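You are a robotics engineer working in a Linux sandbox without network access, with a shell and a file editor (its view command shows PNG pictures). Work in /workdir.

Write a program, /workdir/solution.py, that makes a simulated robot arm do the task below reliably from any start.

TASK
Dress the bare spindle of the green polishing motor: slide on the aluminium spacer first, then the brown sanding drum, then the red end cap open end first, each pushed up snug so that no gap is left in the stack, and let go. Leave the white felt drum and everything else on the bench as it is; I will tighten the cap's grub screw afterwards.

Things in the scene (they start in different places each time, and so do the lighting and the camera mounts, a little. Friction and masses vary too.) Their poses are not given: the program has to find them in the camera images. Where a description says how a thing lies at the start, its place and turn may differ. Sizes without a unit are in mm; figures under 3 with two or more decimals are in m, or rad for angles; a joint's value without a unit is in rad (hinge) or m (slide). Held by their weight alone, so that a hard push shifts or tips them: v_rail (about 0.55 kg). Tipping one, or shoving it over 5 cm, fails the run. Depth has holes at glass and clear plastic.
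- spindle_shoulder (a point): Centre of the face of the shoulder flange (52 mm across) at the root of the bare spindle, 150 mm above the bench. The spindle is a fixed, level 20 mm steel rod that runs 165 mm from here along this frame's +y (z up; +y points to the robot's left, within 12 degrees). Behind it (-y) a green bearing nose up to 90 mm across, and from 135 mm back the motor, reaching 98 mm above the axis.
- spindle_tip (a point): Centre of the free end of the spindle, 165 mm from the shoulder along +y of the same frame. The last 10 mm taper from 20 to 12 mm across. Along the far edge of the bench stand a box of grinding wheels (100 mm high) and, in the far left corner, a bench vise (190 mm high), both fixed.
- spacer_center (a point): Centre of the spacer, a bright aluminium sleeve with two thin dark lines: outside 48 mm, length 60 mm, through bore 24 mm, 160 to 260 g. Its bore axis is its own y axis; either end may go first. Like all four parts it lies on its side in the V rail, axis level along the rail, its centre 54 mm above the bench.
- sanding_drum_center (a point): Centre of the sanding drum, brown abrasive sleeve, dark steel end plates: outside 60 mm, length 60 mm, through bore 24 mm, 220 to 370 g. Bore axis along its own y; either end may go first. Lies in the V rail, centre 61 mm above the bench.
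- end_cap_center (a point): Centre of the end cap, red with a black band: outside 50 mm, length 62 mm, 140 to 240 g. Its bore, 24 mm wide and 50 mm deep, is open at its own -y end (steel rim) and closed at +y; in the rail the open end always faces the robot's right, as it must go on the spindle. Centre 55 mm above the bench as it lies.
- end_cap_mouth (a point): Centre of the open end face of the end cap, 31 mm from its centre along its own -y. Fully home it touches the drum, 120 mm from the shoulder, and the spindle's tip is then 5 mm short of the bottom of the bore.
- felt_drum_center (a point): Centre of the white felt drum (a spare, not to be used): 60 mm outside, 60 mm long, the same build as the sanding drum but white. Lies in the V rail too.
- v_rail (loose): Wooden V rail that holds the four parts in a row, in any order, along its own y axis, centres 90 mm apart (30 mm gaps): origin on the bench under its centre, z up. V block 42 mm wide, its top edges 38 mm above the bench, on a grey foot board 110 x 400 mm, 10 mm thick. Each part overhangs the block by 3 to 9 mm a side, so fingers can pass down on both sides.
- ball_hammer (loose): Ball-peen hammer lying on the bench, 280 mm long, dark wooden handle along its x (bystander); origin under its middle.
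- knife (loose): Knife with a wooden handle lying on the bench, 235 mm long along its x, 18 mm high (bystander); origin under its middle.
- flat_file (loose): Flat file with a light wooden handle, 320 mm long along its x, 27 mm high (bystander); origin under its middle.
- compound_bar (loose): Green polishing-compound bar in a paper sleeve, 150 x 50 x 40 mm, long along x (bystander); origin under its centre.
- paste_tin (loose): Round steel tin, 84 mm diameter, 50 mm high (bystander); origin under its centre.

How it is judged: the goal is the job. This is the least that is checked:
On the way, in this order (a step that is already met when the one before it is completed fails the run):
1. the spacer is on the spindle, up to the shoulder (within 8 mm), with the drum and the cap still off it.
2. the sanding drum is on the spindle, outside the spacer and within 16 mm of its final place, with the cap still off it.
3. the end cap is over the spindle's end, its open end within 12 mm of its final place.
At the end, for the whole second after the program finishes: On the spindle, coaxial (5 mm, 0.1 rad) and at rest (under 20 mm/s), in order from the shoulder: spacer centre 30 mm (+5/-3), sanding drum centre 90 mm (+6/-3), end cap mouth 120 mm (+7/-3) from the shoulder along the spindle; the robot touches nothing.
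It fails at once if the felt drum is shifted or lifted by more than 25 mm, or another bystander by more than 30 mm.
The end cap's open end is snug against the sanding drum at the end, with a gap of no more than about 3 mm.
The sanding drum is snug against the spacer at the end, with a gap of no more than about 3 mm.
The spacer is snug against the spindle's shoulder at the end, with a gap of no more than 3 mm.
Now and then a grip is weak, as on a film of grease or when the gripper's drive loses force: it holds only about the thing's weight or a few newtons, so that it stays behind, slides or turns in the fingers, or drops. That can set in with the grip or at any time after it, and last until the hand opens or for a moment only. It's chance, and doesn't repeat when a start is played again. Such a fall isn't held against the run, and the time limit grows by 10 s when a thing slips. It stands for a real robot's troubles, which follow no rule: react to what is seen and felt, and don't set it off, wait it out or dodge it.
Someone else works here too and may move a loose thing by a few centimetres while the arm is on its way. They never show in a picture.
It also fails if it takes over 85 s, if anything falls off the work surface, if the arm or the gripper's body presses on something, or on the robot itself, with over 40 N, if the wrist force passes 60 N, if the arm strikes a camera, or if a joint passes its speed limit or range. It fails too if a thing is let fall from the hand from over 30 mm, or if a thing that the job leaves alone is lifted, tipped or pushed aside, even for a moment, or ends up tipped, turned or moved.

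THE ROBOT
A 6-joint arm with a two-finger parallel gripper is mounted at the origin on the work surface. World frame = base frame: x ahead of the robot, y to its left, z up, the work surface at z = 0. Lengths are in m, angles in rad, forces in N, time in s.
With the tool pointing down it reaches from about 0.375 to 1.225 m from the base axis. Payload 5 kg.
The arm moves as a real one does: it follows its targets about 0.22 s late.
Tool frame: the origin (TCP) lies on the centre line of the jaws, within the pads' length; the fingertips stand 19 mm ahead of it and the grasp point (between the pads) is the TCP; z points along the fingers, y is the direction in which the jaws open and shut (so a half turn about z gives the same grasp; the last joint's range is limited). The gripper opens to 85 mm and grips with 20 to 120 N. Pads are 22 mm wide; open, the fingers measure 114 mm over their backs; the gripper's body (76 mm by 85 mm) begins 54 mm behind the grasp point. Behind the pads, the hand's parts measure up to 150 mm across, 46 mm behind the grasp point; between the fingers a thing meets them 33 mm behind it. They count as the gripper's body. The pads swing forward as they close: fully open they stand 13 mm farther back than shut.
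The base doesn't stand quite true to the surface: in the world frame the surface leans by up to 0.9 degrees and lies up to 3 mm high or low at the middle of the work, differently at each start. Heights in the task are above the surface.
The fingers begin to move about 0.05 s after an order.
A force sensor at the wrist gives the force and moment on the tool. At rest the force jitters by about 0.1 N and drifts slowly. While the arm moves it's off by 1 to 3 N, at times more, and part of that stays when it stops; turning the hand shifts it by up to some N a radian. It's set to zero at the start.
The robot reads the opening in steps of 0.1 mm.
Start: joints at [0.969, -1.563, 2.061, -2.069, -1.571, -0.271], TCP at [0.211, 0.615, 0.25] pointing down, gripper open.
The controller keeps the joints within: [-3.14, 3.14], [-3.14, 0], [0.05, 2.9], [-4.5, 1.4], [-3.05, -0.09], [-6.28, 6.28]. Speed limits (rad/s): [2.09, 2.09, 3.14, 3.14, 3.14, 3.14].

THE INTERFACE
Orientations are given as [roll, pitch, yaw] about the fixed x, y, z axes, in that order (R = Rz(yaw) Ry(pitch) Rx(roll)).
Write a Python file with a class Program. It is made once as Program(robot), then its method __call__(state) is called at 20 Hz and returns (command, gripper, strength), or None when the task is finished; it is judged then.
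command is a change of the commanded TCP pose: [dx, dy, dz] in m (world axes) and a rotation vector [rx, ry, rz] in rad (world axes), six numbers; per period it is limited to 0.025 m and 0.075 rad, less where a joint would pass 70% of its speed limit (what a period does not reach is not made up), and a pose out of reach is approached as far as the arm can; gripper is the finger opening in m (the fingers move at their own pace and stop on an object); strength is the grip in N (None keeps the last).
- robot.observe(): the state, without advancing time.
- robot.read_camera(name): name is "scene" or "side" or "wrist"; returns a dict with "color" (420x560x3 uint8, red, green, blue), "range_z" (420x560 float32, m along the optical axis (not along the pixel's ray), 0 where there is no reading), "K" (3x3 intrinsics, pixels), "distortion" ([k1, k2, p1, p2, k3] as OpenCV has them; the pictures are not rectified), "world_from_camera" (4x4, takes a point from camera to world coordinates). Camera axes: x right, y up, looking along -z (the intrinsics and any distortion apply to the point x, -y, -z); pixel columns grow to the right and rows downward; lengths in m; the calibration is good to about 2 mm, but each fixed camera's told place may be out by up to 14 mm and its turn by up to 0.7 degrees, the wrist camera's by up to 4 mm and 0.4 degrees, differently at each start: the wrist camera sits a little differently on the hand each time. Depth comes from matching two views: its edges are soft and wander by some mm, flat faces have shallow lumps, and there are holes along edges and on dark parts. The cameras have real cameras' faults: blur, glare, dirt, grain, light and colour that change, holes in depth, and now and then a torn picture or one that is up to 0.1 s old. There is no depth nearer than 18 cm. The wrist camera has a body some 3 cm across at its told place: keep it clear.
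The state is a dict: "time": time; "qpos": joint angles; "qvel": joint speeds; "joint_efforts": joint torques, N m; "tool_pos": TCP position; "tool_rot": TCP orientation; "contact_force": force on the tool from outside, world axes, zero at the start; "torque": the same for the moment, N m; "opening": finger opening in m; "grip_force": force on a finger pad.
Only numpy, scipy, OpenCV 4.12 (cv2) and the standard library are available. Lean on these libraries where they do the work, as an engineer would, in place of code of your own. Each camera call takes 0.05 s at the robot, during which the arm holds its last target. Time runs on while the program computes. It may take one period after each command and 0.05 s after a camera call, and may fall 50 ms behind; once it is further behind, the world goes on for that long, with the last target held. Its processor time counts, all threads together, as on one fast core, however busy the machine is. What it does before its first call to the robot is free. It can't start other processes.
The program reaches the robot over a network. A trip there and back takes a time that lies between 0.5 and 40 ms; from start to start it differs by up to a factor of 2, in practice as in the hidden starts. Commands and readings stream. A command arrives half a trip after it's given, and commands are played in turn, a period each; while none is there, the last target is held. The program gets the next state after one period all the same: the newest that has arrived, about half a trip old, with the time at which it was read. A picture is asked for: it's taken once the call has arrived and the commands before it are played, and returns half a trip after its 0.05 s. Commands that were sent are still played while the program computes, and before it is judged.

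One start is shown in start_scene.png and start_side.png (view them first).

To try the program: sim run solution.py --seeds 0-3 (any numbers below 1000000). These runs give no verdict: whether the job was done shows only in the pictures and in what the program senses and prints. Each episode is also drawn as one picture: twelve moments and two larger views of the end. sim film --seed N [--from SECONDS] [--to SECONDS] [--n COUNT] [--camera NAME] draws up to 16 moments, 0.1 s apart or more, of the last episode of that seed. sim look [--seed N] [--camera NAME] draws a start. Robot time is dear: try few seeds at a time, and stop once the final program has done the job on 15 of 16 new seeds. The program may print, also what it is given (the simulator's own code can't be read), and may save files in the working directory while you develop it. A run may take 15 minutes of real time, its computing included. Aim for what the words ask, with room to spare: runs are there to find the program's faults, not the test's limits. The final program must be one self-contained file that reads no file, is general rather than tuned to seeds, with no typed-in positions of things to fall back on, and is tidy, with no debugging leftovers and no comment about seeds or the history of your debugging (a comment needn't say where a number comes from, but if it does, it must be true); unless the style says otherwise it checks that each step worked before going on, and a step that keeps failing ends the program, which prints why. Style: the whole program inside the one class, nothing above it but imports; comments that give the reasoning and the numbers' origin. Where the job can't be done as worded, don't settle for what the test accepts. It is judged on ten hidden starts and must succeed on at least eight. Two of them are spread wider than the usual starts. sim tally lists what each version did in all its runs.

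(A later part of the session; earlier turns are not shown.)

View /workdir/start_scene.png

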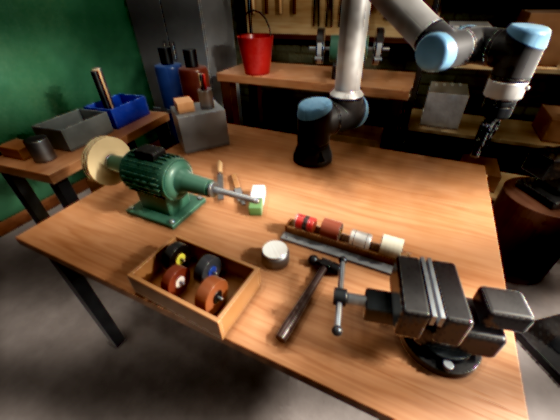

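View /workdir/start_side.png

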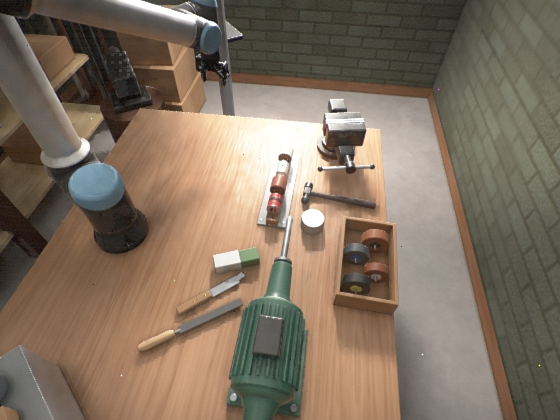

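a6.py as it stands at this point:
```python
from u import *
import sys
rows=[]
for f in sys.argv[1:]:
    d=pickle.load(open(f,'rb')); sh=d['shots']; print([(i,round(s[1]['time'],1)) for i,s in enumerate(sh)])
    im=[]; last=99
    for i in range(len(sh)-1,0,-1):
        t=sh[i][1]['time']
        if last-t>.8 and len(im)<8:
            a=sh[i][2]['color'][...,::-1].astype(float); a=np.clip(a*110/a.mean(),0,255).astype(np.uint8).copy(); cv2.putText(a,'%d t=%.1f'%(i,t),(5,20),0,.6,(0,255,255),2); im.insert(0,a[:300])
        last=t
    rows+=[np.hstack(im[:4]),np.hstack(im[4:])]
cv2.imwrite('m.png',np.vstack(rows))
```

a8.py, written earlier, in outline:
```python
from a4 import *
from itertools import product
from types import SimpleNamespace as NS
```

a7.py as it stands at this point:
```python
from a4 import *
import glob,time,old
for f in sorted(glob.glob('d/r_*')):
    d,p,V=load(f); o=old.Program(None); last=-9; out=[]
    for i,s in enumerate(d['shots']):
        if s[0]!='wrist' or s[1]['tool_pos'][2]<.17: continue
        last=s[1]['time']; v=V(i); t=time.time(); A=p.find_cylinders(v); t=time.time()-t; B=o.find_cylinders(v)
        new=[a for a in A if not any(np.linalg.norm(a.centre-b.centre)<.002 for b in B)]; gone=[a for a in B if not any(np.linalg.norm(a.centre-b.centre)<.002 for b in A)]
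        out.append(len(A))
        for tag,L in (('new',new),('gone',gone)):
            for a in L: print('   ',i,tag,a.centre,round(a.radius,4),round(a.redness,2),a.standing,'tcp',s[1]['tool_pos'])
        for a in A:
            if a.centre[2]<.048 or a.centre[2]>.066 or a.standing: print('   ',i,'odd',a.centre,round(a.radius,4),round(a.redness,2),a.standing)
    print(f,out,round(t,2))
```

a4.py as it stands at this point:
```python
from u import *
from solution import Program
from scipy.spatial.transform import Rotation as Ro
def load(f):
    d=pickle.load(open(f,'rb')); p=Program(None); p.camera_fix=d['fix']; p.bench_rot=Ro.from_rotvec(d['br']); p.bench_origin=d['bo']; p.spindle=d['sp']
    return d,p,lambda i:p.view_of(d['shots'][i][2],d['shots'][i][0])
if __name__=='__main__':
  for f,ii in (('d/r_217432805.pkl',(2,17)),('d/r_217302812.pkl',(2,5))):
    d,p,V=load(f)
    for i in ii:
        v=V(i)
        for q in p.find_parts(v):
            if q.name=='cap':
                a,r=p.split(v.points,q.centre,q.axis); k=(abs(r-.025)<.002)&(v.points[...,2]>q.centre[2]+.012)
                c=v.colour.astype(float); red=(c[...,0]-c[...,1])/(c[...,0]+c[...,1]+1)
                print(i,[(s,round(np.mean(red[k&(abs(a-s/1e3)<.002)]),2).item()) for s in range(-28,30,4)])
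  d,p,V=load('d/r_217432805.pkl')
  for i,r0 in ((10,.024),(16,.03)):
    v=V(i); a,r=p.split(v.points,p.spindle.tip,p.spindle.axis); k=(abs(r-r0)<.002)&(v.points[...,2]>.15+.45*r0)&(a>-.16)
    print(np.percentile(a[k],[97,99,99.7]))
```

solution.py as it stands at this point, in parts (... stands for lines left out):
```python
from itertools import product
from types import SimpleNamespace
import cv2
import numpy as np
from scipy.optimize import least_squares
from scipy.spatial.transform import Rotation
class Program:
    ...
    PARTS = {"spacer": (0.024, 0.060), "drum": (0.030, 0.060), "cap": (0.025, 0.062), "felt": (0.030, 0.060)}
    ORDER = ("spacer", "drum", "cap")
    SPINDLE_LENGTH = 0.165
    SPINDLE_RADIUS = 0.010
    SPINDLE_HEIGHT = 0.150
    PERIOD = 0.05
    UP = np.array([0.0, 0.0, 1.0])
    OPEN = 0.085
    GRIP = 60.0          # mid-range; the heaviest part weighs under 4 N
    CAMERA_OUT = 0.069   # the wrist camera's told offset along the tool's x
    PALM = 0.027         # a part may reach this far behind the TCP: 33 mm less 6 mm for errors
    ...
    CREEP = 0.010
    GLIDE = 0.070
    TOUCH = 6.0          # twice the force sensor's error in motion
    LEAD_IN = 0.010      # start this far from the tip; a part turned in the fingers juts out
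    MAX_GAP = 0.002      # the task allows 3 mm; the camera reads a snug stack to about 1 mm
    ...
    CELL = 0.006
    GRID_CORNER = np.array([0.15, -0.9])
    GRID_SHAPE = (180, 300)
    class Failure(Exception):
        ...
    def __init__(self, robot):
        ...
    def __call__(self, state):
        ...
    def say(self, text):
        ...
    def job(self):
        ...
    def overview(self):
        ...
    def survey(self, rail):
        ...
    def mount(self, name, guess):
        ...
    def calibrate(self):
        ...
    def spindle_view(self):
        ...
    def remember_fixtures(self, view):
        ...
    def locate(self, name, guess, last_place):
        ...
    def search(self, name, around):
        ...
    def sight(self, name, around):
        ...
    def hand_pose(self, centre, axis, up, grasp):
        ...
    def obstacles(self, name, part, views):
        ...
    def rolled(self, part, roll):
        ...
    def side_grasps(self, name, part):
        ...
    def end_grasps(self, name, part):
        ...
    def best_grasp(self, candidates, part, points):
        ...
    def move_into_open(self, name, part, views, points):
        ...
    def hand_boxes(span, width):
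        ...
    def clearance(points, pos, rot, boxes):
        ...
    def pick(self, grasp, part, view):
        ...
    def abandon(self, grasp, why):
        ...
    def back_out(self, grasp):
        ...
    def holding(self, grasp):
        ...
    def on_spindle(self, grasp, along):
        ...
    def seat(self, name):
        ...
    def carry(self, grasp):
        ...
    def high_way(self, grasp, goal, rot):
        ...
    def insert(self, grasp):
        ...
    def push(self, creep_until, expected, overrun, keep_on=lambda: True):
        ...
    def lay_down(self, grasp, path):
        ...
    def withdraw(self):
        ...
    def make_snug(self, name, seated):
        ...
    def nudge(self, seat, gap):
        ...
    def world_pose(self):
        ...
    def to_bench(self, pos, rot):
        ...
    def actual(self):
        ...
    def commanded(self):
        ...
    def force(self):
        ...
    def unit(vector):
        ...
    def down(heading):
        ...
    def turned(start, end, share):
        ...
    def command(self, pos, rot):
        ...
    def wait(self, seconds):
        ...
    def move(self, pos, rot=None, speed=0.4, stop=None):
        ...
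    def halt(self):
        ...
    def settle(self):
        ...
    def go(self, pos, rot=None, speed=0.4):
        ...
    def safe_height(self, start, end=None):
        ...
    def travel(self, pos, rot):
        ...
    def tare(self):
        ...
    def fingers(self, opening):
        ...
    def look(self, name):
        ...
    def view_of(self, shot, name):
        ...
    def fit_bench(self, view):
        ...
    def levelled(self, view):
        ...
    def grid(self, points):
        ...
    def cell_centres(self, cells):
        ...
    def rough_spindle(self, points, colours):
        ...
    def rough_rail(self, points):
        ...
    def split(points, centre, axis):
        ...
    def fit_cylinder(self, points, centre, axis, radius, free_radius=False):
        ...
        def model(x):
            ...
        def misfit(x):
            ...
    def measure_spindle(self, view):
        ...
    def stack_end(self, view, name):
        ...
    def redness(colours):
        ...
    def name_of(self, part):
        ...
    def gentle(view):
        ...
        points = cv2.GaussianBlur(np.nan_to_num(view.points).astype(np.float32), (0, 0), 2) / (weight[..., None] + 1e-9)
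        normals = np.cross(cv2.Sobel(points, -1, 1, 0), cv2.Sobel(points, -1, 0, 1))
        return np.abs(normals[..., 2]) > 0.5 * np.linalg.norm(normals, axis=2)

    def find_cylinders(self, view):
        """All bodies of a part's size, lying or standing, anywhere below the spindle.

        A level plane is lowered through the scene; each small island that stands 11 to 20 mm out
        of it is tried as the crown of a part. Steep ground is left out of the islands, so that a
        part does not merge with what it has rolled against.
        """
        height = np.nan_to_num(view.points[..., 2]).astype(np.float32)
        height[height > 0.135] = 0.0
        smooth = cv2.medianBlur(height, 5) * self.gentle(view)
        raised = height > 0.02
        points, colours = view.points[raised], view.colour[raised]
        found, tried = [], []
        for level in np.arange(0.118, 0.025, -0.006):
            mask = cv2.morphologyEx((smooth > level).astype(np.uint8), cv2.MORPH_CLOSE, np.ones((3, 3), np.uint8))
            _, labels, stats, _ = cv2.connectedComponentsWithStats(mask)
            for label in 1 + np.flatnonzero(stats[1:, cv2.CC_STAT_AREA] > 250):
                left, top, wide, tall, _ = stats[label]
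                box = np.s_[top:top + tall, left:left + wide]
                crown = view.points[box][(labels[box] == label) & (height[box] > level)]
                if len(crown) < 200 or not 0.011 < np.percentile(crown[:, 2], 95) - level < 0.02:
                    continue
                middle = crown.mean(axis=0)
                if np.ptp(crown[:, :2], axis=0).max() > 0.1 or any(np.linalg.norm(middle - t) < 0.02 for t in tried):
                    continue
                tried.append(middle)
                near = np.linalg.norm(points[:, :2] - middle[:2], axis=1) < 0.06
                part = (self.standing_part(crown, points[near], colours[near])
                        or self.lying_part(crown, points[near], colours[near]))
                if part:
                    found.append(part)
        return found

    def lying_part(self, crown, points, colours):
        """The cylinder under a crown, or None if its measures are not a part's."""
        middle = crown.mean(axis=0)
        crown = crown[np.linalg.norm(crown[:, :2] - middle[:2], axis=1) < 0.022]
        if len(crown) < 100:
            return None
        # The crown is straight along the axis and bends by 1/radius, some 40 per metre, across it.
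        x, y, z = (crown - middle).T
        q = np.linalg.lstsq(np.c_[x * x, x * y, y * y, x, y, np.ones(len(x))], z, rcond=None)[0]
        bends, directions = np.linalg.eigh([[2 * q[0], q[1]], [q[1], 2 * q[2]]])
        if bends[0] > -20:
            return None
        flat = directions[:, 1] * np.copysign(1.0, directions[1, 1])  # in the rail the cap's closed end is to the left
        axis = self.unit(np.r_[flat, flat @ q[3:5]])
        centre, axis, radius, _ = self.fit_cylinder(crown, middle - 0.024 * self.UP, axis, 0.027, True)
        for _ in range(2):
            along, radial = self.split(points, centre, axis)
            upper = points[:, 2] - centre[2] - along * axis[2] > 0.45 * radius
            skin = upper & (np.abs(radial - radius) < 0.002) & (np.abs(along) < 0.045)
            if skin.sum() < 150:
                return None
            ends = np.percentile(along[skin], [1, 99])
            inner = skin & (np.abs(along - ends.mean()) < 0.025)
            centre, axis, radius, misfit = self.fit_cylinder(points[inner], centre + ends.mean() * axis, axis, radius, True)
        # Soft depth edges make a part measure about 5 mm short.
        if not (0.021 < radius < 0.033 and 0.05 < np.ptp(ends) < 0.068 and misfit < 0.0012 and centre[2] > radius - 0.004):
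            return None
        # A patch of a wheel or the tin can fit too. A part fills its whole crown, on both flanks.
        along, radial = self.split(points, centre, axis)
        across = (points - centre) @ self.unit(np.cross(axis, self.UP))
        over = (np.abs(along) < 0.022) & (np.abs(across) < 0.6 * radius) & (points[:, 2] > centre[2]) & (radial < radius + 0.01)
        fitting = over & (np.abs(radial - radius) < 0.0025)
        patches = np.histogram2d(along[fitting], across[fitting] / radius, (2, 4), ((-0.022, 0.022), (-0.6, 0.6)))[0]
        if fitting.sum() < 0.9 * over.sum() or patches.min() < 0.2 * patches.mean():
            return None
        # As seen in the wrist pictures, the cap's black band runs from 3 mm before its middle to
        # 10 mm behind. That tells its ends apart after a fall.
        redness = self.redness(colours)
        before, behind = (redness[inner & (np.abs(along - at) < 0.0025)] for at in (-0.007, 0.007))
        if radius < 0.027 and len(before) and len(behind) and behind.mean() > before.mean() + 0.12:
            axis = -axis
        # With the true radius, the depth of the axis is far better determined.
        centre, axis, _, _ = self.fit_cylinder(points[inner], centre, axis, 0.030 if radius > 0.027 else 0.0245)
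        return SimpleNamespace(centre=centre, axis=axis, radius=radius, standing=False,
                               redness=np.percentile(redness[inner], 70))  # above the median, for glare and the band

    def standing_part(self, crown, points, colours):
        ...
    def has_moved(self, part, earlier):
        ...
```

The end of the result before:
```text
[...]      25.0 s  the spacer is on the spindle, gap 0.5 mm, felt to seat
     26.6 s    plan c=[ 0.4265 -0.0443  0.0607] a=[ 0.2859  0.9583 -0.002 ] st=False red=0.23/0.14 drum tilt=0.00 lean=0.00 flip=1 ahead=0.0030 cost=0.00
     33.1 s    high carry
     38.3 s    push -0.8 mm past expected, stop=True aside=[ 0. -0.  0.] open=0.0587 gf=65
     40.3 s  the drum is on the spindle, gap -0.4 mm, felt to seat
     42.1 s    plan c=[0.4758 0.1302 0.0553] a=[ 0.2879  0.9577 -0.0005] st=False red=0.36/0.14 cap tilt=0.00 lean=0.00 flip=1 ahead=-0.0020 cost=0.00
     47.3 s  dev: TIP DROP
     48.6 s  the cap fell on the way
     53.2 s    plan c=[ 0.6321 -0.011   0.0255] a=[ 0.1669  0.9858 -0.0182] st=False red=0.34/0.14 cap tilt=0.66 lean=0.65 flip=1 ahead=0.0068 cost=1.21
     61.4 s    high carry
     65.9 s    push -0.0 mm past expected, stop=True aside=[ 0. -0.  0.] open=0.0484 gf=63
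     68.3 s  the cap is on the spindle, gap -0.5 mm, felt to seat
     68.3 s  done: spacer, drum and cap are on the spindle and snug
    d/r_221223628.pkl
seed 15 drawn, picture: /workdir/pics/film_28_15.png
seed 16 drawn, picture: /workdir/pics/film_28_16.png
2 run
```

```bash
cd /workdir; python3 a6.py d/r_221200775.pkl d/r_220921324.pkl; cat > a9.py <<'E'
from a8 import *
d,p,V=load('d/r_221200775.pkl')
for i in range(len(d['shots'])-12,len(d['shots']),2):
    P=V(i).points; k=(abs(P[...,2]-.062)<.004)&(np.linalg.norm(P[...,:2]-p.spindle.tip[:2],axis=2)<.09); print(i,k.sum(),P[k].mean(0)-p.spindle.tip,V(i).pose[:3,3]-p.spindle.tip)
d,p,V,part,vs,pts=setup('d/r_220921324.pkl',11,13,'spacer'); print(part.centre-p.spindle.tip)
for c in p.end_grasps('spacer',part):
  for fl in (1,-1):
    g=NS(**c,flip=fl); g.ahead+=.006; pos,rot=p.hand_pose(part.centre,g.axis,g.up,g); B=p.hand_boxes(.06,.08)
    print(g.up,fl,[round(p.clearance(pts,pos,rot,B[k:k+1])*1e3) for k in range(6)])
E
python3 a9.py
```

View /workdir/m.png

View /workdir/pics/film_28_16.png

```text
[(0, 0.0), (1, 0.0), (2, 2.7), (3, 6.4), (4, 6.4), (5, 9.9), (6, 9.9), (7, 12.3), (8, 12.3), (9, 13.4), (10, 26.5), (11, 26.5), (12, 26.5), (13, 28.3), (14, 28.3), (15, 29.4), (16, 40.8), (17, 40.8), (18, 40.8), (19, 42.5), (20, 42.5), (21, 43.5), (22, 51.5), (23, 51.5), (24, 53.7), (25, 53.7), (26, 55.5), (27, 55.5), (28, 57.1), (29, 57.1), (30, 59.7), (31, 59.7), (32, 61.6), (33, 61.6)]
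[(0, 0.0), (1, 0.0), (2, 2.8), (3, 6.5), (4, 6.5), (5, 10.0), (6, 10.0), (7, 11.8), (8, 11.8), (9, 13.0), (10, 20.2), (11, 20.2), (12, 22.1), (13, 22.1)]
22 0 [nan nan nan] [-0.1904  0.0384  0.3939]
24 23 [-0.0309 -0.0395 -0.0878] [0.2782 0.0187 0.3941]
26 0 [nan nan nan] [-0.0014  0.1586  0.3941]
28 0 [nan nan nan] [0.0483 0.4184 0.3941]
30 0 [nan nan nan] [-0.1516 -0.2212  0.3941]
32 0 [nan nan nan] [ 0.1482 -0.4012  0.3941]
[ 0.0623  0.0309 -0.1271]
[-0.7408 -0.0585  0.6691] 1 [0, 11, 11, 0, 27, 19]
[-0.7408 -0.0585  0.6691] -1 [0, 11, 11, 0, 0, 19]
[-0.6408 -0.0506  0.766 ] 1 [0, 0, 0, 0, 21, 13]
[-0.6408 -0.0506  0.766 ] -1 [0, 0, 0, 0, 0, 13]
[-0.5283 -0.0418  0.848 ] 1 [0, 0, 0, 0, 3, 10]
[-0.5283 -0.0418  0.848 ] -1 [0, 0, 0, 0, 0, 10]
[-0.4055 -0.0321  0.9135] 1 [0, 0, 0, 0, 0, 10]
[-0.4055 -0.0321  0.9135] -1 [0, 0, 0, 0, 1, 10]
[-0.2748 -0.0218  0.9613] 1 [1, 0, 0, 0, 0, 12]
[-0.2748 -0.0218  0.9613] -1 [1, 0, 0, 0, 19, 12]
[-0.1387 -0.0111  0.9903] 1 [2, 8, 10, 0, 0, 18]
[-0.1387 -0.0111  0.9903] -1 [2, 8, 10, 0, 37, 18]
[ 0.     -0.0002  1.    ] 1 [2, 3, 4, 3, 0, 26]
[ 0.     -0.0002  1.    ] -1 [2, 3, 4, 3, 37, 26]
[0.1388 0.0107 0.9903] 1 [2, 0, 0, 0, 0, 41]
[0.1388 0.0107 0.9903] -1 [2, 0, 0, 0, 25, 41]
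[0.2748 0.0215 0.9613] 1 [0, 0, 0, 0, 3, 60]
[0.2748 0.0215 0.9613] -1 [0, 0, 0, 0, 7, 60]
[0.4055 0.0318 0.9135] 1 [0, 0, 0, 0, 19, 49]
[0.4055 0.0318 0.9135] -1 [0, 0, 0, 0, 0, 49]
[0.5283 0.0414 0.848 ] 1 [0, 0, 0, 0, 25, 29]
[0.5283 0.0414 0.848 ] -1 [0, 0, 0, 0, 0, 29]
[0.6408 0.0503 0.766 ] 1 [0, 0, 0, 0, 14, 10]
[0.6408 0.0503 0.766 ] -1 [0, 0, 0, 0, 0, 10]
[0.7409 0.0582 0.6691] 1 [0, 0, 0, 0, 6, 0]
[0.7409 0.0582 0.6691] -1 [0, 0, 0, 0, 0, 0]
/workdir/a9.py:4: RuntimeWarning: Mean of empty slice.
  P=V(i).points; k=(abs(P[...,2]-.062)<.004)&(np.linalg.norm(P[...,:2]-p.spindle.tip[:2],axis=2)<.09); print(i,k.sum(),P[k].mean(0)-p.spindle.tip,V(i).pose[:3,3]-p.spindle.tip)
numpy/_core/_methods.py:136: RuntimeWarning: invalid value encountered in divide
  ret = um.true_divide(
```

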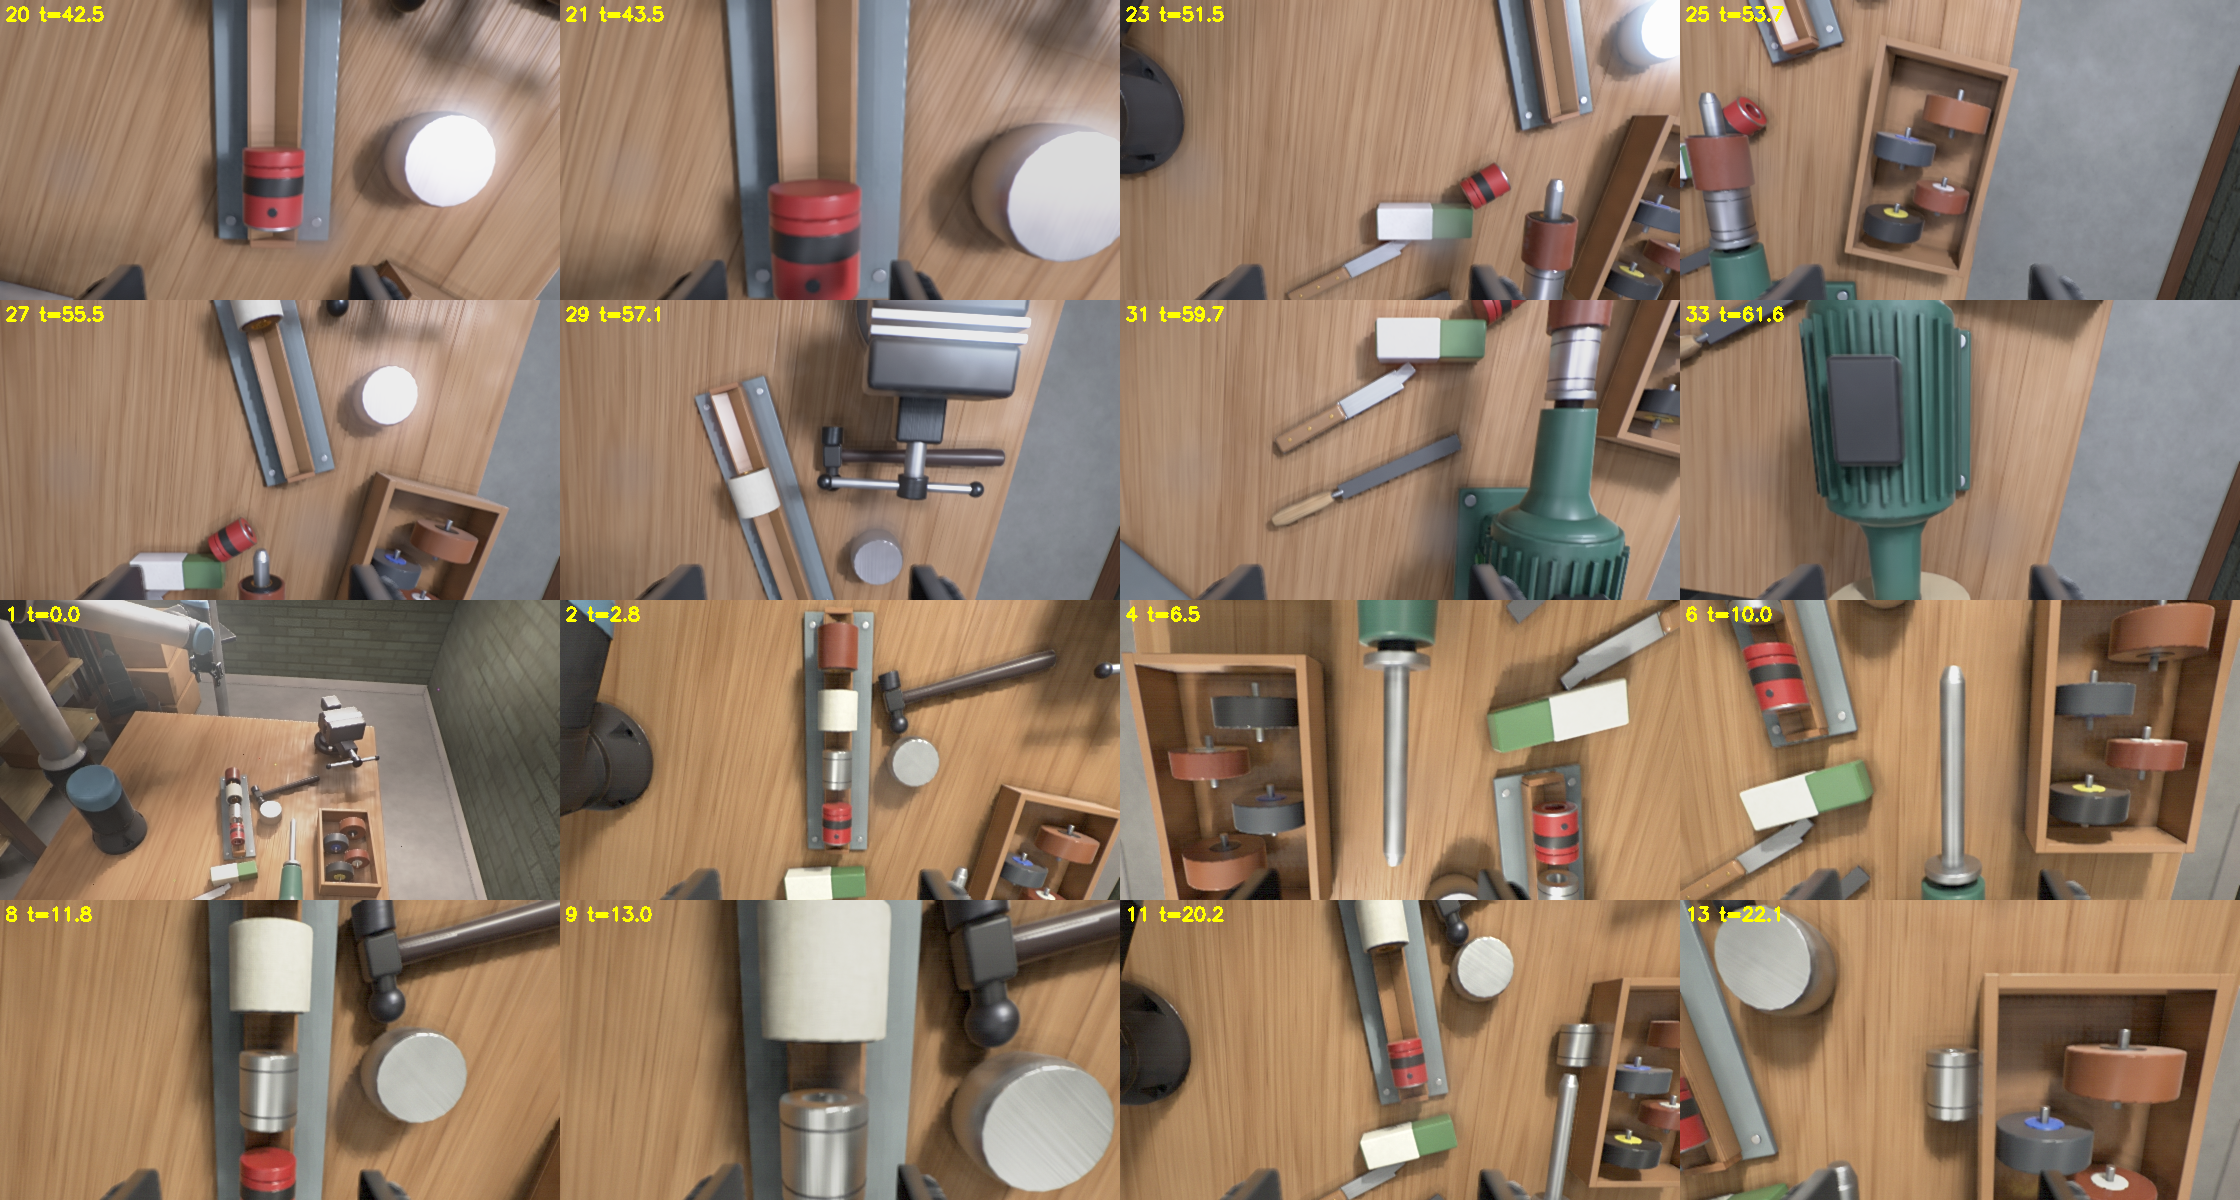

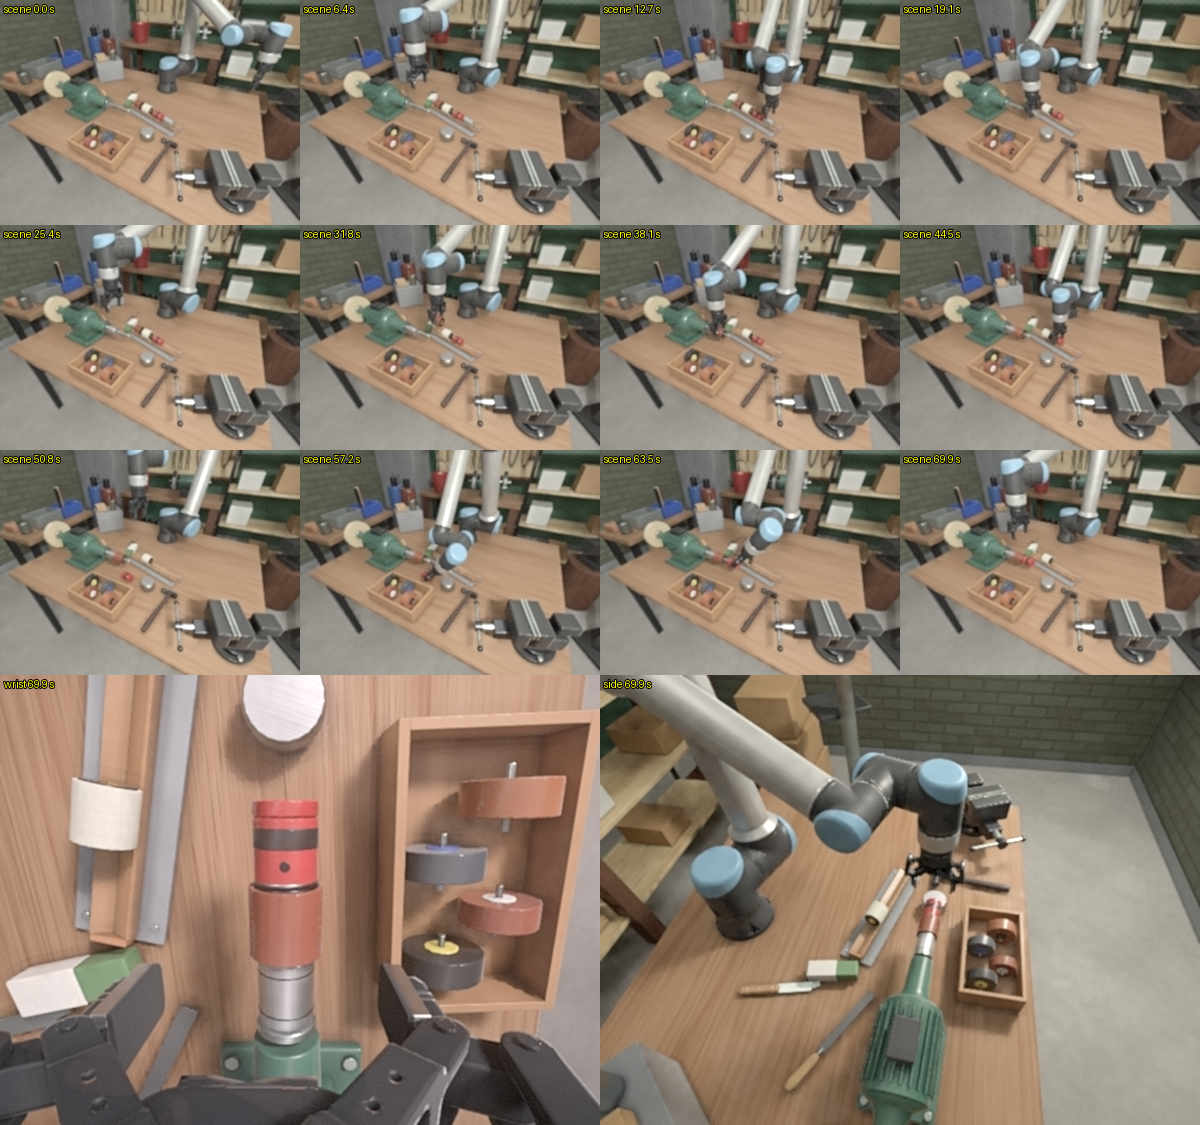

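```bash
cd /workdir; cat ed.py - > e5.py <<'E'
rep('stands 11 to 20 mm out','stands 5 to 20 mm out')
a=s.index("                crown = view.points[box]"); b=s.index("        return found\n")
s=s[:a]+'''                island = view.points[box][(labels[box] == label) & (height[box] > level)]
                if len(island) < 200 or np.ptp(island[:, :2], axis=0).max() > 0.1:
                    continue
                middle, summit = island.mean(axis=0), np.percentile(island[:, 2], 95)
                known = any(np.linalg.norm((middle - part.centre)[:2]) < 0.03 for part in found)
                if known or not 0.005 < summit - level < 0.02 or any(np.linalg.norm((middle - t)[:2]) < 0.005 for t in tried):
                    continue
                tried.append(middle)
                distance = np.linalg.norm(points[:, :2] - middle[:2], axis=1)
                crown = points[(distance < 0.022) & (np.abs(points[:, 2] - summit) < 0.015)]
                near = points[distance < 0.06], colours[distance < 0.06]
                part = self.standing_part(island, *near) or self.lying_part(crown, *near)
                if part:
                    found.append(part)
'''+s[b:]
rep('''        middle = crown.mean(axis=0)
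        crown = crown[np.linalg.norm(crown[:, :2] - middle[:2], axis=1) < 0.022]
        if len(crown) < 100:
            return None
''','''        if len(crown) < 100:
            return None
        middle = crown.mean(axis=0)
''')
rep('np.arange(0.118, 0.025, -0.006)','np.arange(0.120, 0.027, -0.004)')
open('solution.py','w').write(s)
E
cp solution.py old.py; python3 e5.py; OMP_NUM_THREADS=1 python3 a7.py | grep -v odd
cat > a10.py <<'E'
from a4 import *
import glob
from types import SimpleNamespace as NS
for f in sorted(glob.glob('d/r_218*'))[:10]:
    d,p,V=load(f); sh=d['shots']; out=[]
    for i,s in enumerate(sh):
        if s[0]=='wrist' and s[1]['tool_pos'][2]<.17:
            v=V(i-1); now=V(i); p.look=lambda n:now
            part=min(p.find_cylinders(v),key=lambda q:np.linalg.norm((q.centre-s[1]['tool_pos'])[:2]))
            r=''
            for dx,dy in ((0,0),(.003,0),(.01,0),(0,.01),(0,-.01),(.02,0),(0,.02),(0,-.03),(-.03,.02),(.05,0),(0,.045)):
                e=np.array([dx,dy,0]); r+='X' if p.has_moved(NS(centre=part.centre+e),NS(points=v.points+e,colour=v.colour)) else '.'
            out.append(r)
    print(f,out)
E
python3 a10.py
```

```text
d/r_217302812.pkl [4, 0, 0, 2, 0] 0.31
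d/r_217432805.pkl [4, 0, 0, 2, 0, 2, 0, 1, 0] 0.51
d/r_218222923.pkl [4, 0, 0, 0, 0, 2, 2, 0, 0, 0, 2, 2, 0, 0, 0, 1, 1, 0, 0, 0] 0.21
d/r_218227489.pkl [4, 1, 1, 0, 0, 2, 2, 0, 0, 0, 1, 1, 0, 0, 0, 2, 2, 0, 0, 0] 0.25
d/r_218239207.pkl [4, 0, 0, 0, 0, 2, 2, 0, 0, 0, 1, 1, 0, 0, 0, 1, 1, 0, 0, 0] 0.28
    12 new [0.7655 0.1712 0.026 ] 0.021 -0.02 False tcp [ 0.6081 -0.0313  0.2991]
    18 new [0.7662 0.171  0.0262] 0.0214 -0.02 False tcp [ 0.6081 -0.0312  0.299 ]
d/r_218242790.pkl [4, 0, 0, 0, 0, 2, 2, 0, 0, 1, 2, 2, 0, 0, 1, 1, 1, 0, 0, 0] 0.25
    22 new [0.6758 0.1189 0.0265] 0.0262 0.02 False tcp [ 0.6611 -0.0485  0.2953]
d/r_218582346.pkl [4, 0, 0, 0, 0, 2, 2, 0, 0, 0, 2, 2, 0, 0, 0, 2, 2, 1, 0, 0] 0.42
d/r_218597452.pkl [4, 1, 1, 0, 0, 2, 2, 0, 0, 0, 3, 3, 0, 0, 0, 1, 1, 0, 0, 0] 0.51
d/r_218599309.pkl [4, 0, 0, 0, 0, 2, 2, 0, 0, 0, 1, 1, 0, 0, 0, 2, 2, 0, 0, 0] 0.31
    23 new [0.6797 0.1102 0.0265] 0.0244 -0.05 False tcp [ 0.6063 -0.0581  0.3001]
d/r_218602803.pkl [4, 0, 0, 0, 0, 1, 1, 0, 0, 0, 2, 2, 0, 0, 0, 2, 2, 0, 1, 0] 0.39
d/r_218860497.pkl [4, 1, 1, 0, 0, 2, 2, 0, 0, 0, 2, 2, 0, 0, 0, 1, 1, 0, 0, 0] 0.48
d/r_218907392.pkl [4, 1, 1, 0, 0, 2, 2, 0, 0, 0, 0, 0, 0, 1, 1, 0, 0, 0, 1, 1, 1, 1, 1] 0.44
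d/r_219097390.pkl [4, 2, 2, 1, 1, 2, 2, 3, 3, 2, 2, 0, 0, 1, 1, 0, 0, 4, 4] 0.46
    6 new [0.6652 0.0866 0.026 ] 0.0228 0.0 False tcp [ 0.641  -0.0839  0.3096]
d/r_219101811.pkl [4, 0, 0, 0, 1, 1, 1, 3, 3, 2, 2, 0, 0, 2, 2, 0, 0, 3, 3] 0.42
    5 new [0.6785 0.1225 0.0263] 0.0254 0.01 False tcp [ 0.6329 -0.0498  0.3097]
    6 new [0.6783 0.1224 0.0264] 0.0253 0.0 False tcp [ 0.6329 -0.0498  0.3097]
    16 new [0.6727 0.1612 0.0259] 0.0222 0.02 False tcp [0.4575 0.2344 0.2152]
    17 new [0.6721 0.1612 0.0259] 0.022 0.02 False tcp [0.4575 0.2344 0.2152]
d/r_219297649.pkl [4, 2, 2, 3, 3, 2, 2, 2, 2, 1, 1, 1, 2, 2, 3, 3, 3, 3] 0.45
    7 new [0.589  0.1223 0.0266] 0.0242 -0.0 False tcp [0.4095 0.1557 0.2105]
d/r_219391865.pkl [4, 1, 1, 1, 1, 4, 3, 2, 2, 1, 1, 1, 1, 1, 0, 0, 0, 1, 2, 1, 1, 0, 0, 0, 2, 2, 0, 0, 0] 0.46
d/r_219956373.pkl [4, 2, 2, 1, 1, 2, 2, 3, 3, 1, 1] 0.25
    5 new [0.679  0.1225 0.0265] 0.0259 0.0 False tcp [ 0.6331 -0.0495  0.3098]
    6 new [0.6784 0.123  0.0265] 0.0263 0.0 False tcp [ 0.6331 -0.0495  0.3098]
    16 new [0.6724 0.1614 0.0259] 0.0223 0.02 False tcp [0.4575 0.2345 0.2151]
    17 new [0.6727 0.1615 0.026 ] 0.0216 0.02 False tcp [0.4575 0.2345 0.2151]
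d/r_220340725.pkl [4, 2, 2, 3, 3, 2, 2, 1, 1, 1, 1, 1, 1, 2, 2, 3, 3, 3, 3, 1, 1, 1, 1, 1, 2, 2] 0.42
d/r_220627477.pkl [4, 2, 2, 2, 2, 1, 1, 2, 2, 2, 2, 2, 1, 1, 1, 1, 1, 1, 1, 2, 2, 0, 0] 0.57
d/r_220716878.pkl [4, 0, 0, 0, 0, 1, 1, 0, 0, 0, 0, 0, 0, 2, 2, 0, 0, 0, 1, 1, 0, 0, 0, 0, 0, 0, 1, 1, 0, 0, 0, 0] 0.31
d/r_220921324.pkl [4, 2, 2, 1, 1, 3, 3, 3, 3, 1, 1] 0.35
d/r_221200775.pkl [4, 0, 0, 0, 0, 1, 1, 0, 0, 0, 2, 2, 0, 0, 0, 1, 1, 0, 0, 0, 0, 0, 0, 1, 1, 0, 0, 0, 0] 0.1
d/r_221223628.pkl [4, 2, 2, 2, 2, 1, 1, 2, 2, 2, 2, 2, 1, 1, 1, 1, 1, 2, 2, 0, 0, 1, 1, 1] 0.27
d/r_218222923.pkl ['..XXXXXXXXX', '..XXXXXXXXX', '..XXXXXXXXX']
d/r_218227489.pkl ['..XXXXXXXXX', '..XXXXXXXXX', '..XXXXXXXXX']
d/r_218239207.pkl ['..XXXXXXXXX', '..XXXXXXXXX', '..XXXXXXXXX']
d/r_218242790.pkl ['..XXXXXXXXX', '..XXXXXXXXX', '..XXXXXXXXX']
d/r_218582346.pkl ['..XXXXXXXXX', '..XXXXXXXXX', '..XXXXXXXXX']
d/r_218597452.pkl ['..XXXXXXXXX', '..XXXXXXXXX', '..XXXXXXXXX']
d/r_218599309.pkl ['..XXXXXXXXX', '..XXXXXXXXX', '..XXXXXXXXX']
d/r_218602803.pkl ['..XXXXXXXXX', '..XXXXXXXXX', '..XXXXXXXXX']
d/r_218860497.pkl ['..XXXXXXXXX', '..XXXXXXXXX', '..XXXXXXXXX']
d/r_218907392.pkl ['..XXXXXXXXX', '..XXXXXXXXX', '..XXXXXXXXX']
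```

```bash
cd /workdir; cat > a11.py <<'E'
from a4 import *
import sys
ims=[]
for f,i,c in (('d/r_221200775.pkl',22,None),('d/r_219297649.pkl',16,(.6727,.1612)),('d/r_219297649.pkl',5,(.6785,.1225))):
    d,p,V=load(f); v=V(i); ims.append(np.hstack([hcol(np.nan_to_num(v.points[...,2]),np.isfinite(v.points[...,2]),0,.07),v.colour[...,::-1]*p.gentle(v)[...,None]]))
    def tr(fr,ev,arg):
        if fr.f_code.co_name!='lying_part': return
        def loc(fr,ev,arg):
            if ev=='return':
                L=fr.f_locals; print(i,fr.f_lineno,arg is not None,{k:(np.round(L[k],4)) for k in ('middle','bends','centre','axis','radius','ends','misfit','patches') if k in L}, (L['fitting'].sum(),L['over'].sum()) if 'over' in L else '')
            return loc
        return loc
    sys.settrace(tr); p.find_cylinders(v); sys.settrace(None)
cv2.imwrite('m.png',np.vstack(ims))
E
python3 a11.py | tr -d '\n' | sed 's/array//g;s/np.float64//g;s/} /}\n/g' | cut -c1-400
```

View /workdir/m.png

```text
22 920 False {'middle': ([ 0.811 , -0.1272,  0.0943]), 'bends': ([-46.9683, -20.6348]), 'centre': ([ 0.8134, -0.1296,  0.0751]), 'axis': ([-0.9824,  0.0531, -0.179 ]), 'radius': (0.0215), 'ends': ([-0.02  ,  0.0199]), 'misfit': (0.0009)}
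22 920 False {'middle': ([ 0.8097, -0.0187,  0.0904]), 'bends': ([-42.2854, -25.724 ]), 'centre': ([ 0.8199, -0.0183,  0.0532]), 'axis': ([0.0516, 0.998 , 0.0356]), 'radius': (0.0406), 'ends': ([-0.014 ,  0.0137]), 'misfit': (0.0007)}
22 920 False {'middle': ([ 0.806 , -0.0182,  0.0891]), 'bends': ([-34.2675, -26.7302]), 'centre': ([ 0.805 , -0.0148,  0.0416]), 'axis': ([-0.9176,  0.1267, -0.3768]), 'radius': (0.0458), 'ends': ([-0.0335,  0.0353]), 'misfit': (0.0007)}
22 920 False {'middle': ([ 0.8051, -0.1272,  0.0928]), 'bends': ([-40.3603, -24.9849]), 'centre': ([ 0.7962, -0.1294,  0.0675]), 'axis': ([-0.9369, -0.0077, -0.3495]), 'radius': (0.023), 'ends': ([-0.0357,  0.0361]), 'misfit': (0.0007)}
22 905 False {'middle': ([0.7467, 0.2253, 0.0498]), 'bends': ([0.0806, 1.8273])}
22 920 False {'middle': ([ 0.5649, -0.0196,  0.0471]), 'bends': ([-46.6227,  -3.914 ]), 'centre': ([ 0.5599, -0.0282,  0.0255]), 'axis': ([ 0.7708,  0.6371, -0.0017]), 'radius': (0.0245), 'ends': ([-0.0406,  0.034 ]), 'misfit': (0.0006)}
16 937 True {'middle': ([0.4563, 0.2469, 0.0883]), 'bends': ([-37.9953,  -0.1175]), 'centre': ([0.4563, 0.2453, 0.0605]), 'axis': ([-0.268 ,  0.9634, -0.0009]), 'radius': (0.03), 'ends': ([-0.0275,  0.0275]), 'misfit': (0.0004), 'patches': ([[309., 325., 334., 337.],       [336., 356., 369., 345.]])}
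(np.int64(2711), np.int64(2711))16 928 False {'middle': ([0.4735, 0.1621, 0.0881]), 'bends': ([-39.3499,  -0.4278]), 'centre': ([0.4813, 0.1576, 0.0594]), 'axis': ([-0.2719,  0.9623, -0.0005]), 'radius': (0.031), 'ends': ([-0.0277,  0.0277]), 'misfit': (0.0004), 'patches': ([[237., 252., 107.,   0.],       [261., 284., 267.,  89.]])}
(np.int64(1497), np.int64(1497))16 937 True {'middle': ([0.6703, 0.1684, 0.0475]), 'bends': ([-66.1803,  -9.3863]), 'centre': ([0.6727, 0.1612, 0.0259]), 'axis': ([0.9723, 0.2338, 0.0038]), 'radius': (0.0222), 'ends': ([-0.0287,  0.0286]), 'misfit': (0.0007), 'patches': ([[126., 128., 126.,  54.],       [109., 132., 131.,  58.]])}
(np.int64(864), np.int64(951))16 905 False {'middle': ([0.442 , 0.2886, 0.0337]), 'bends': ([41.0332, 63.4722])}
16 920 False {'middle': ([0.6294, 0.3109, 0.0293]), 'bends': ([-56.5   ,   8.5572]), 'centre': ([0.6319, 0.2988, 0.012 ]), 'axis': ([0.0794, 0.9933, 0.0837]), 'radius': (0.0192), 'ends': ([-0.0415,  0.0359]), 'misfit': (0.0008)}
5 920 False {'middle': ([0.8575, 0.0075, 0.0978]), 'bends': ([-24.1423, -14.6727]), 'centre': ([0.8627, 0.0076, 0.0553]), 'axis': ([-0.0571,  0.9984,  0.0049]), 'radius': (0.0444), 'ends': ([-0.0163,  0.0153]), 'misfit': (0.0005)}
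5 920 False {'middle': ([ 0.8162, -0.1641,  0.0946]), 'bends': ([-47.6091, -21.9999]), 'centre': ([ 0.8159, -0.1695,  0.0748]), 'axis': ([ 0.9827,  0.1836, -0.0237]), 'radius': (0.0227), 'ends': ([-0.0235,  0.0221]), 'misfit': (0.0008)}
5 920 False {'middle': ([ 0.8032, -0.0572,  0.0913]), 'bends': ([-37.2534, -24.1198]), 'centre': ([ 0.796 , -0.065 ,  0.0549]), 'axis': ([0.8593, 0.5074, 0.0637]), 'radius': (0.0378), 'ends': ([-0.0402,  0.0223]), 'misfit': (0.0007)}
5 920 False {'middle': ([ 0.8697, -0.1085,  0.0865]), 'bends': ([-53.6742, -26.9186]), 'centre': ([ 0.8722, -0.1112,  0.0716]), 'axis': ([ 0.9947, -0.0022,  0.1032]), 'radius': (0.0178), 'ends': ([-0.0217,  0.0222]), 'misfit': (0.0009)}
5 937 True {'middle': ([0.5095, 0.0724, 0.0769]), 'bends': ([-47.8873,  -2.0038]), 'centre': ([0.5066, 0.0702, 0.0553]), 'axis': ([-0.2741,  0.9617, -0.0007]), 'radius': (0.0246), 'ends': ([-0.0296,  0.0296]), 'misfit': (0.0006), 'patches': ([[146., 174., 195., 214.],       [155., 185., 198., 219.]])}
(np.int64(1486), np.int64(1494))5 937 True {'middle': ([ 0.5327, -0.012 ,  0.0744]), 'bends': ([-50.2462,  -0.0782]), 'centre': ([ 0.5298, -0.0138,  0.0526]), 'axis': ([-0.2712,  0.9625, -0.0051]), 'radius': (0.0242), 'ends': ([-0.0281,  0.0282]), 'misfit': (0.0005), 'patches': ([[118., 138., 153., 172.],       [124., 140., 169., 177.]])}
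(np.int64(1191), np.int64(1194))5 937 True {'middle': ([0.6782, 0.1176, 0.0488]), 'bends': ([-46.0512,  -0.7809]), 'centre': ([0.6785, 0.1225, 0.0263]), 'axis': ([0.9999, 0.0081, 0.0078]), 'radius': (0.0254), 'ends': ([-0.0331,  0.0326]), 'misfit': (0.0007), 'patches': ([[ 63., 186., 176., 139.],       [ 85., 192., 178., 130.]])}
(np.int64(1149), np.int64(1266))5 905 False {'middle': ([ 0.5427, -0.0609,  0.0338]), 'bends': ([31.976 , 47.8546])}
5 905 False {'middle': ([0.4844, 0.1209, 0.0321]), 'bends': ([ 32.9049, 137.7458])}
5 914 False {'middle': ([0.5275, 0.0333, 0.0332]), 'bends': ([-28.2591,  53.1844]), 'centre': ([ 0.8756,  0.3688, -1.4116]), 'axis': ([-0.7224,  0.6837, -0.1037]), 'radius': (1.5177)}
5 905 False {'middle': ([0.51  , 0.0299, 0.0333]), 'bends': ([ 12.8722, 127.935 ])}
```

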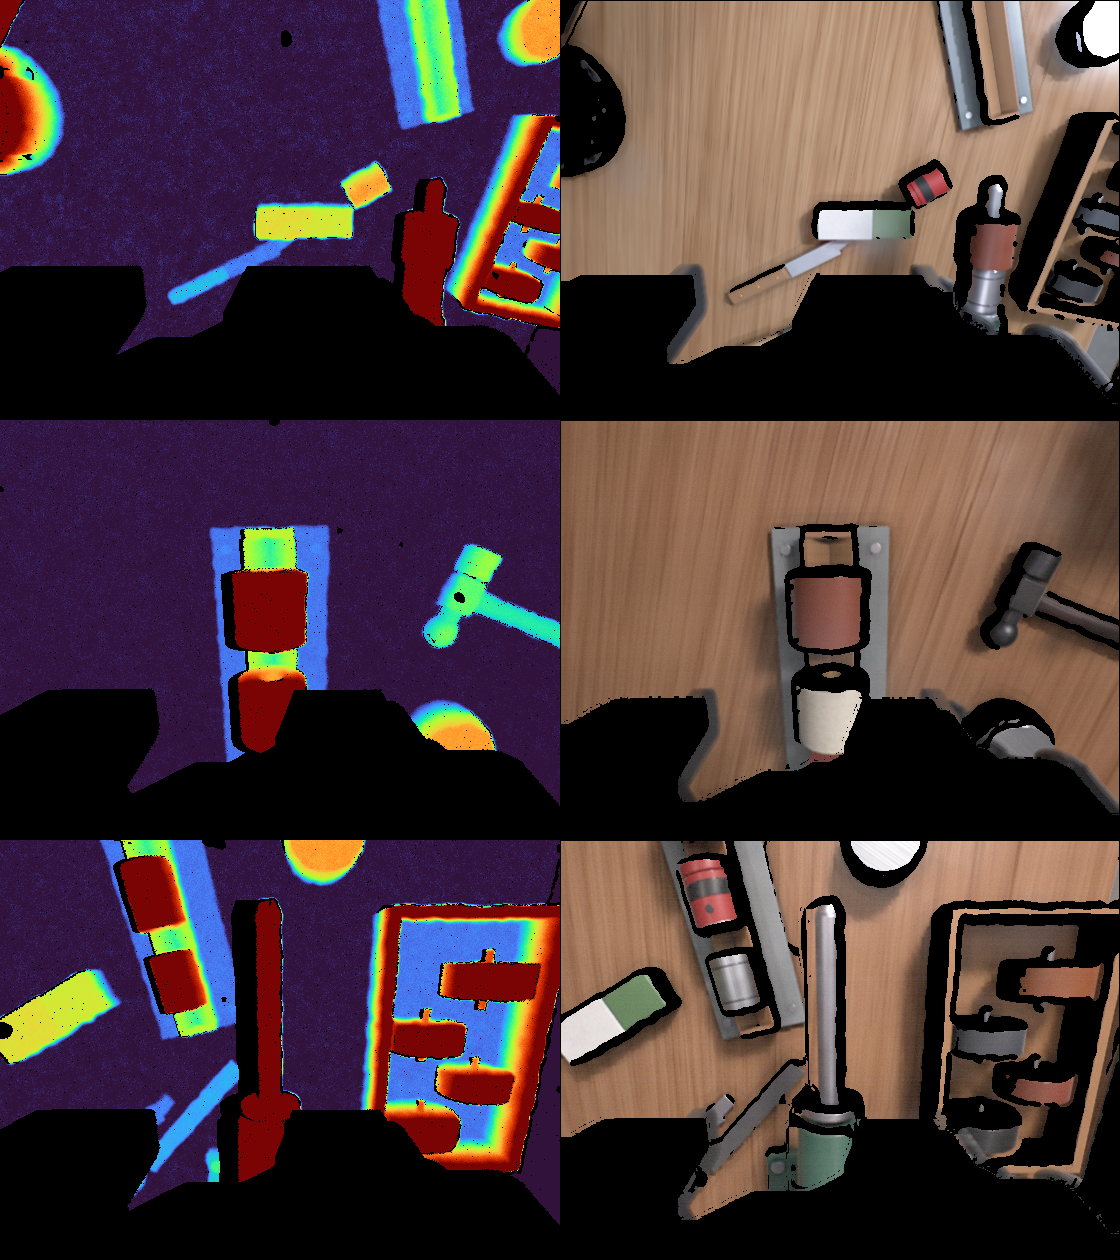

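```bash
cd /workdir; cat ed.py - > e6.py <<'E'
rep('fitting.sum() < 0.9 * over.sum()','fitting.sum() < 0.96 * over.sum()')
rep('''            ends = np.percentile(along[skin], [1, 99])
''','''            # The fullest stretch of a part's length, which leaves out what touches its ends.
            run = np.sort(along[skin])
            counts = np.searchsorted(run, run + 0.063) - np.arange(len(run))
            ends = np.percentile(run[counts.argmax():][:counts.max()], [1, 99])
''')
rep('0.05 < np.ptp(ends) < 0.068','np.ptp(ends) > 0.05')
open('solution.py','w').write(s)
E
python3 e6.py; OMP_NUM_THREADS=1 python3 a7.py | grep -v odd; wc solution.py; grep -n "    def " solution.py | awk '{print $3}' | cut -d'(' -f1 | sort | uniq -d
```

```text
d/r_217302812.pkl [4, 0, 0, 2, 0] 0.23
d/r_217432805.pkl [4, 0, 0, 2, 0, 2, 0, 1, 0] 0.41
d/r_218222923.pkl [4, 0, 0, 0, 0, 2, 2, 0, 0, 0, 2, 2, 0, 0, 0, 1, 1, 0, 0, 0] 0.24
d/r_218227489.pkl [4, 1, 1, 0, 0, 2, 2, 0, 0, 0, 1, 1, 0, 0, 0, 2, 2, 0, 0, 0] 0.27
d/r_218239207.pkl [4, 0, 0, 0, 0, 2, 2, 0, 0, 0, 1, 1, 0, 0, 0, 1, 1, 0, 0, 0] 0.21
d/r_218242790.pkl [4, 0, 0, 0, 0, 2, 2, 0, 0, 0, 2, 2, 0, 0, 0, 1, 1, 0, 0, 0] 0.26
    2 gone [0.5131 0.2506 0.0551] 0.0251 0.53 False tcp [0.5284 0.1875 0.4799]
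d/r_218582346.pkl [3, 0, 0, 0, 0, 2, 2, 0, 0, 0, 2, 2, 0, 0, 0, 2, 2, 0, 0, 0] 0.3
d/r_218597452.pkl [4, 1, 1, 0, 0, 2, 2, 0, 0, 0, 3, 3, 0, 0, 0, 1, 1, 0, 0, 0] 0.37
d/r_218599309.pkl [4, 0, 0, 0, 0, 2, 2, 0, 0, 0, 1, 1, 0, 0, 0, 2, 2, 0, 0, 0] 0.23
d/r_218602803.pkl [4, 0, 0, 0, 0, 1, 1, 0, 0, 0, 2, 2, 0, 0, 0, 2, 2, 0, 0, 0] 0.31
d/r_218860497.pkl [4, 1, 1, 0, 0, 2, 2, 0, 0, 0, 2, 2, 0, 0, 0, 1, 1, 0, 0, 0] 0.53
d/r_218907392.pkl [4, 1, 1, 0, 0, 2, 2, 0, 0, 0, 0, 0, 0, 1, 1, 0, 0, 0, 1, 1, 1, 1, 1] 0.38
d/r_219097390.pkl [4, 2, 2, 1, 1, 2, 2, 3, 3, 2, 2, 0, 0, 1, 1, 0, 0, 4, 4] 0.43
d/r_219101811.pkl [4, 0, 0, 0, 0, 1, 1, 3, 3, 2, 2, 0, 0, 2, 2, 0, 0, 3, 3] 0.32
d/r_219297649.pkl [4, 2, 2, 2, 2, 2, 2, 2, 2, 1, 1, 1, 1, 1, 3, 3, 3, 3] 0.57
d/r_219391865.pkl [4, 1, 1, 1, 1, 3, 3, 2, 2, 1, 1, 1, 1, 1, 0, 0, 0, 1, 2, 1, 1, 0, 0, 0, 2, 2, 0, 0, 0] 0.4
d/r_219956373.pkl [4, 2, 2, 1, 1, 2, 2, 3, 3, 1, 1] 0.24
d/r_220340725.pkl [4, 2, 2, 2, 2, 2, 2, 1, 1, 1, 1, 1, 1, 1, 1, 3, 3, 3, 3, 1, 1, 1, 1, 1, 2, 2] 0.26
d/r_220627477.pkl [4, 2, 2, 2, 2, 1, 1, 2, 2, 2, 2, 2, 1, 1, 1, 1, 1, 1, 1, 2, 2, 0, 0] 0.61
d/r_220716878.pkl [4, 0, 0, 0, 0, 1, 1, 0, 0, 0, 0, 0, 0, 2, 2, 0, 0, 0, 1, 1, 0, 0, 0, 0, 0, 0, 1, 1, 0, 0, 0, 0] 0.41
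d/r_220921324.pkl [4, 2, 2, 1, 1, 3, 3, 3, 3, 1, 1] 0.3
    22 new [ 0.5671 -0.0223  0.0254] 0.0245 0.43 False tcp [ 0.4187 -0.0152  0.4176]
    23 new [ 0.5671 -0.0229  0.0256] 0.0241 0.43 False tcp [ 0.4187 -0.0152  0.4176]
    26 new [ 0.5662 -0.021   0.0251] 0.0261 0.43 False tcp [0.6078 0.1049 0.4199]
    27 new [ 0.5668 -0.0205  0.0252] 0.0254 0.43 False tcp [0.6078 0.1049 0.4199]
d/r_221200775.pkl [4, 0, 0, 0, 0, 1, 1, 0, 0, 0, 2, 2, 0, 0, 0, 1, 1, 1, 1, 0, 0, 1, 1, 1, 1, 0, 0, 0, 0] 0.09
d/r_221223628.pkl [4, 2, 2, 2, 2, 1, 1, 2, 2, 2, 2, 2, 1, 1, 1, 1, 1, 2, 2, 0, 0, 1, 1, 1] 0.29
  978  6435 54048 solution.py
```

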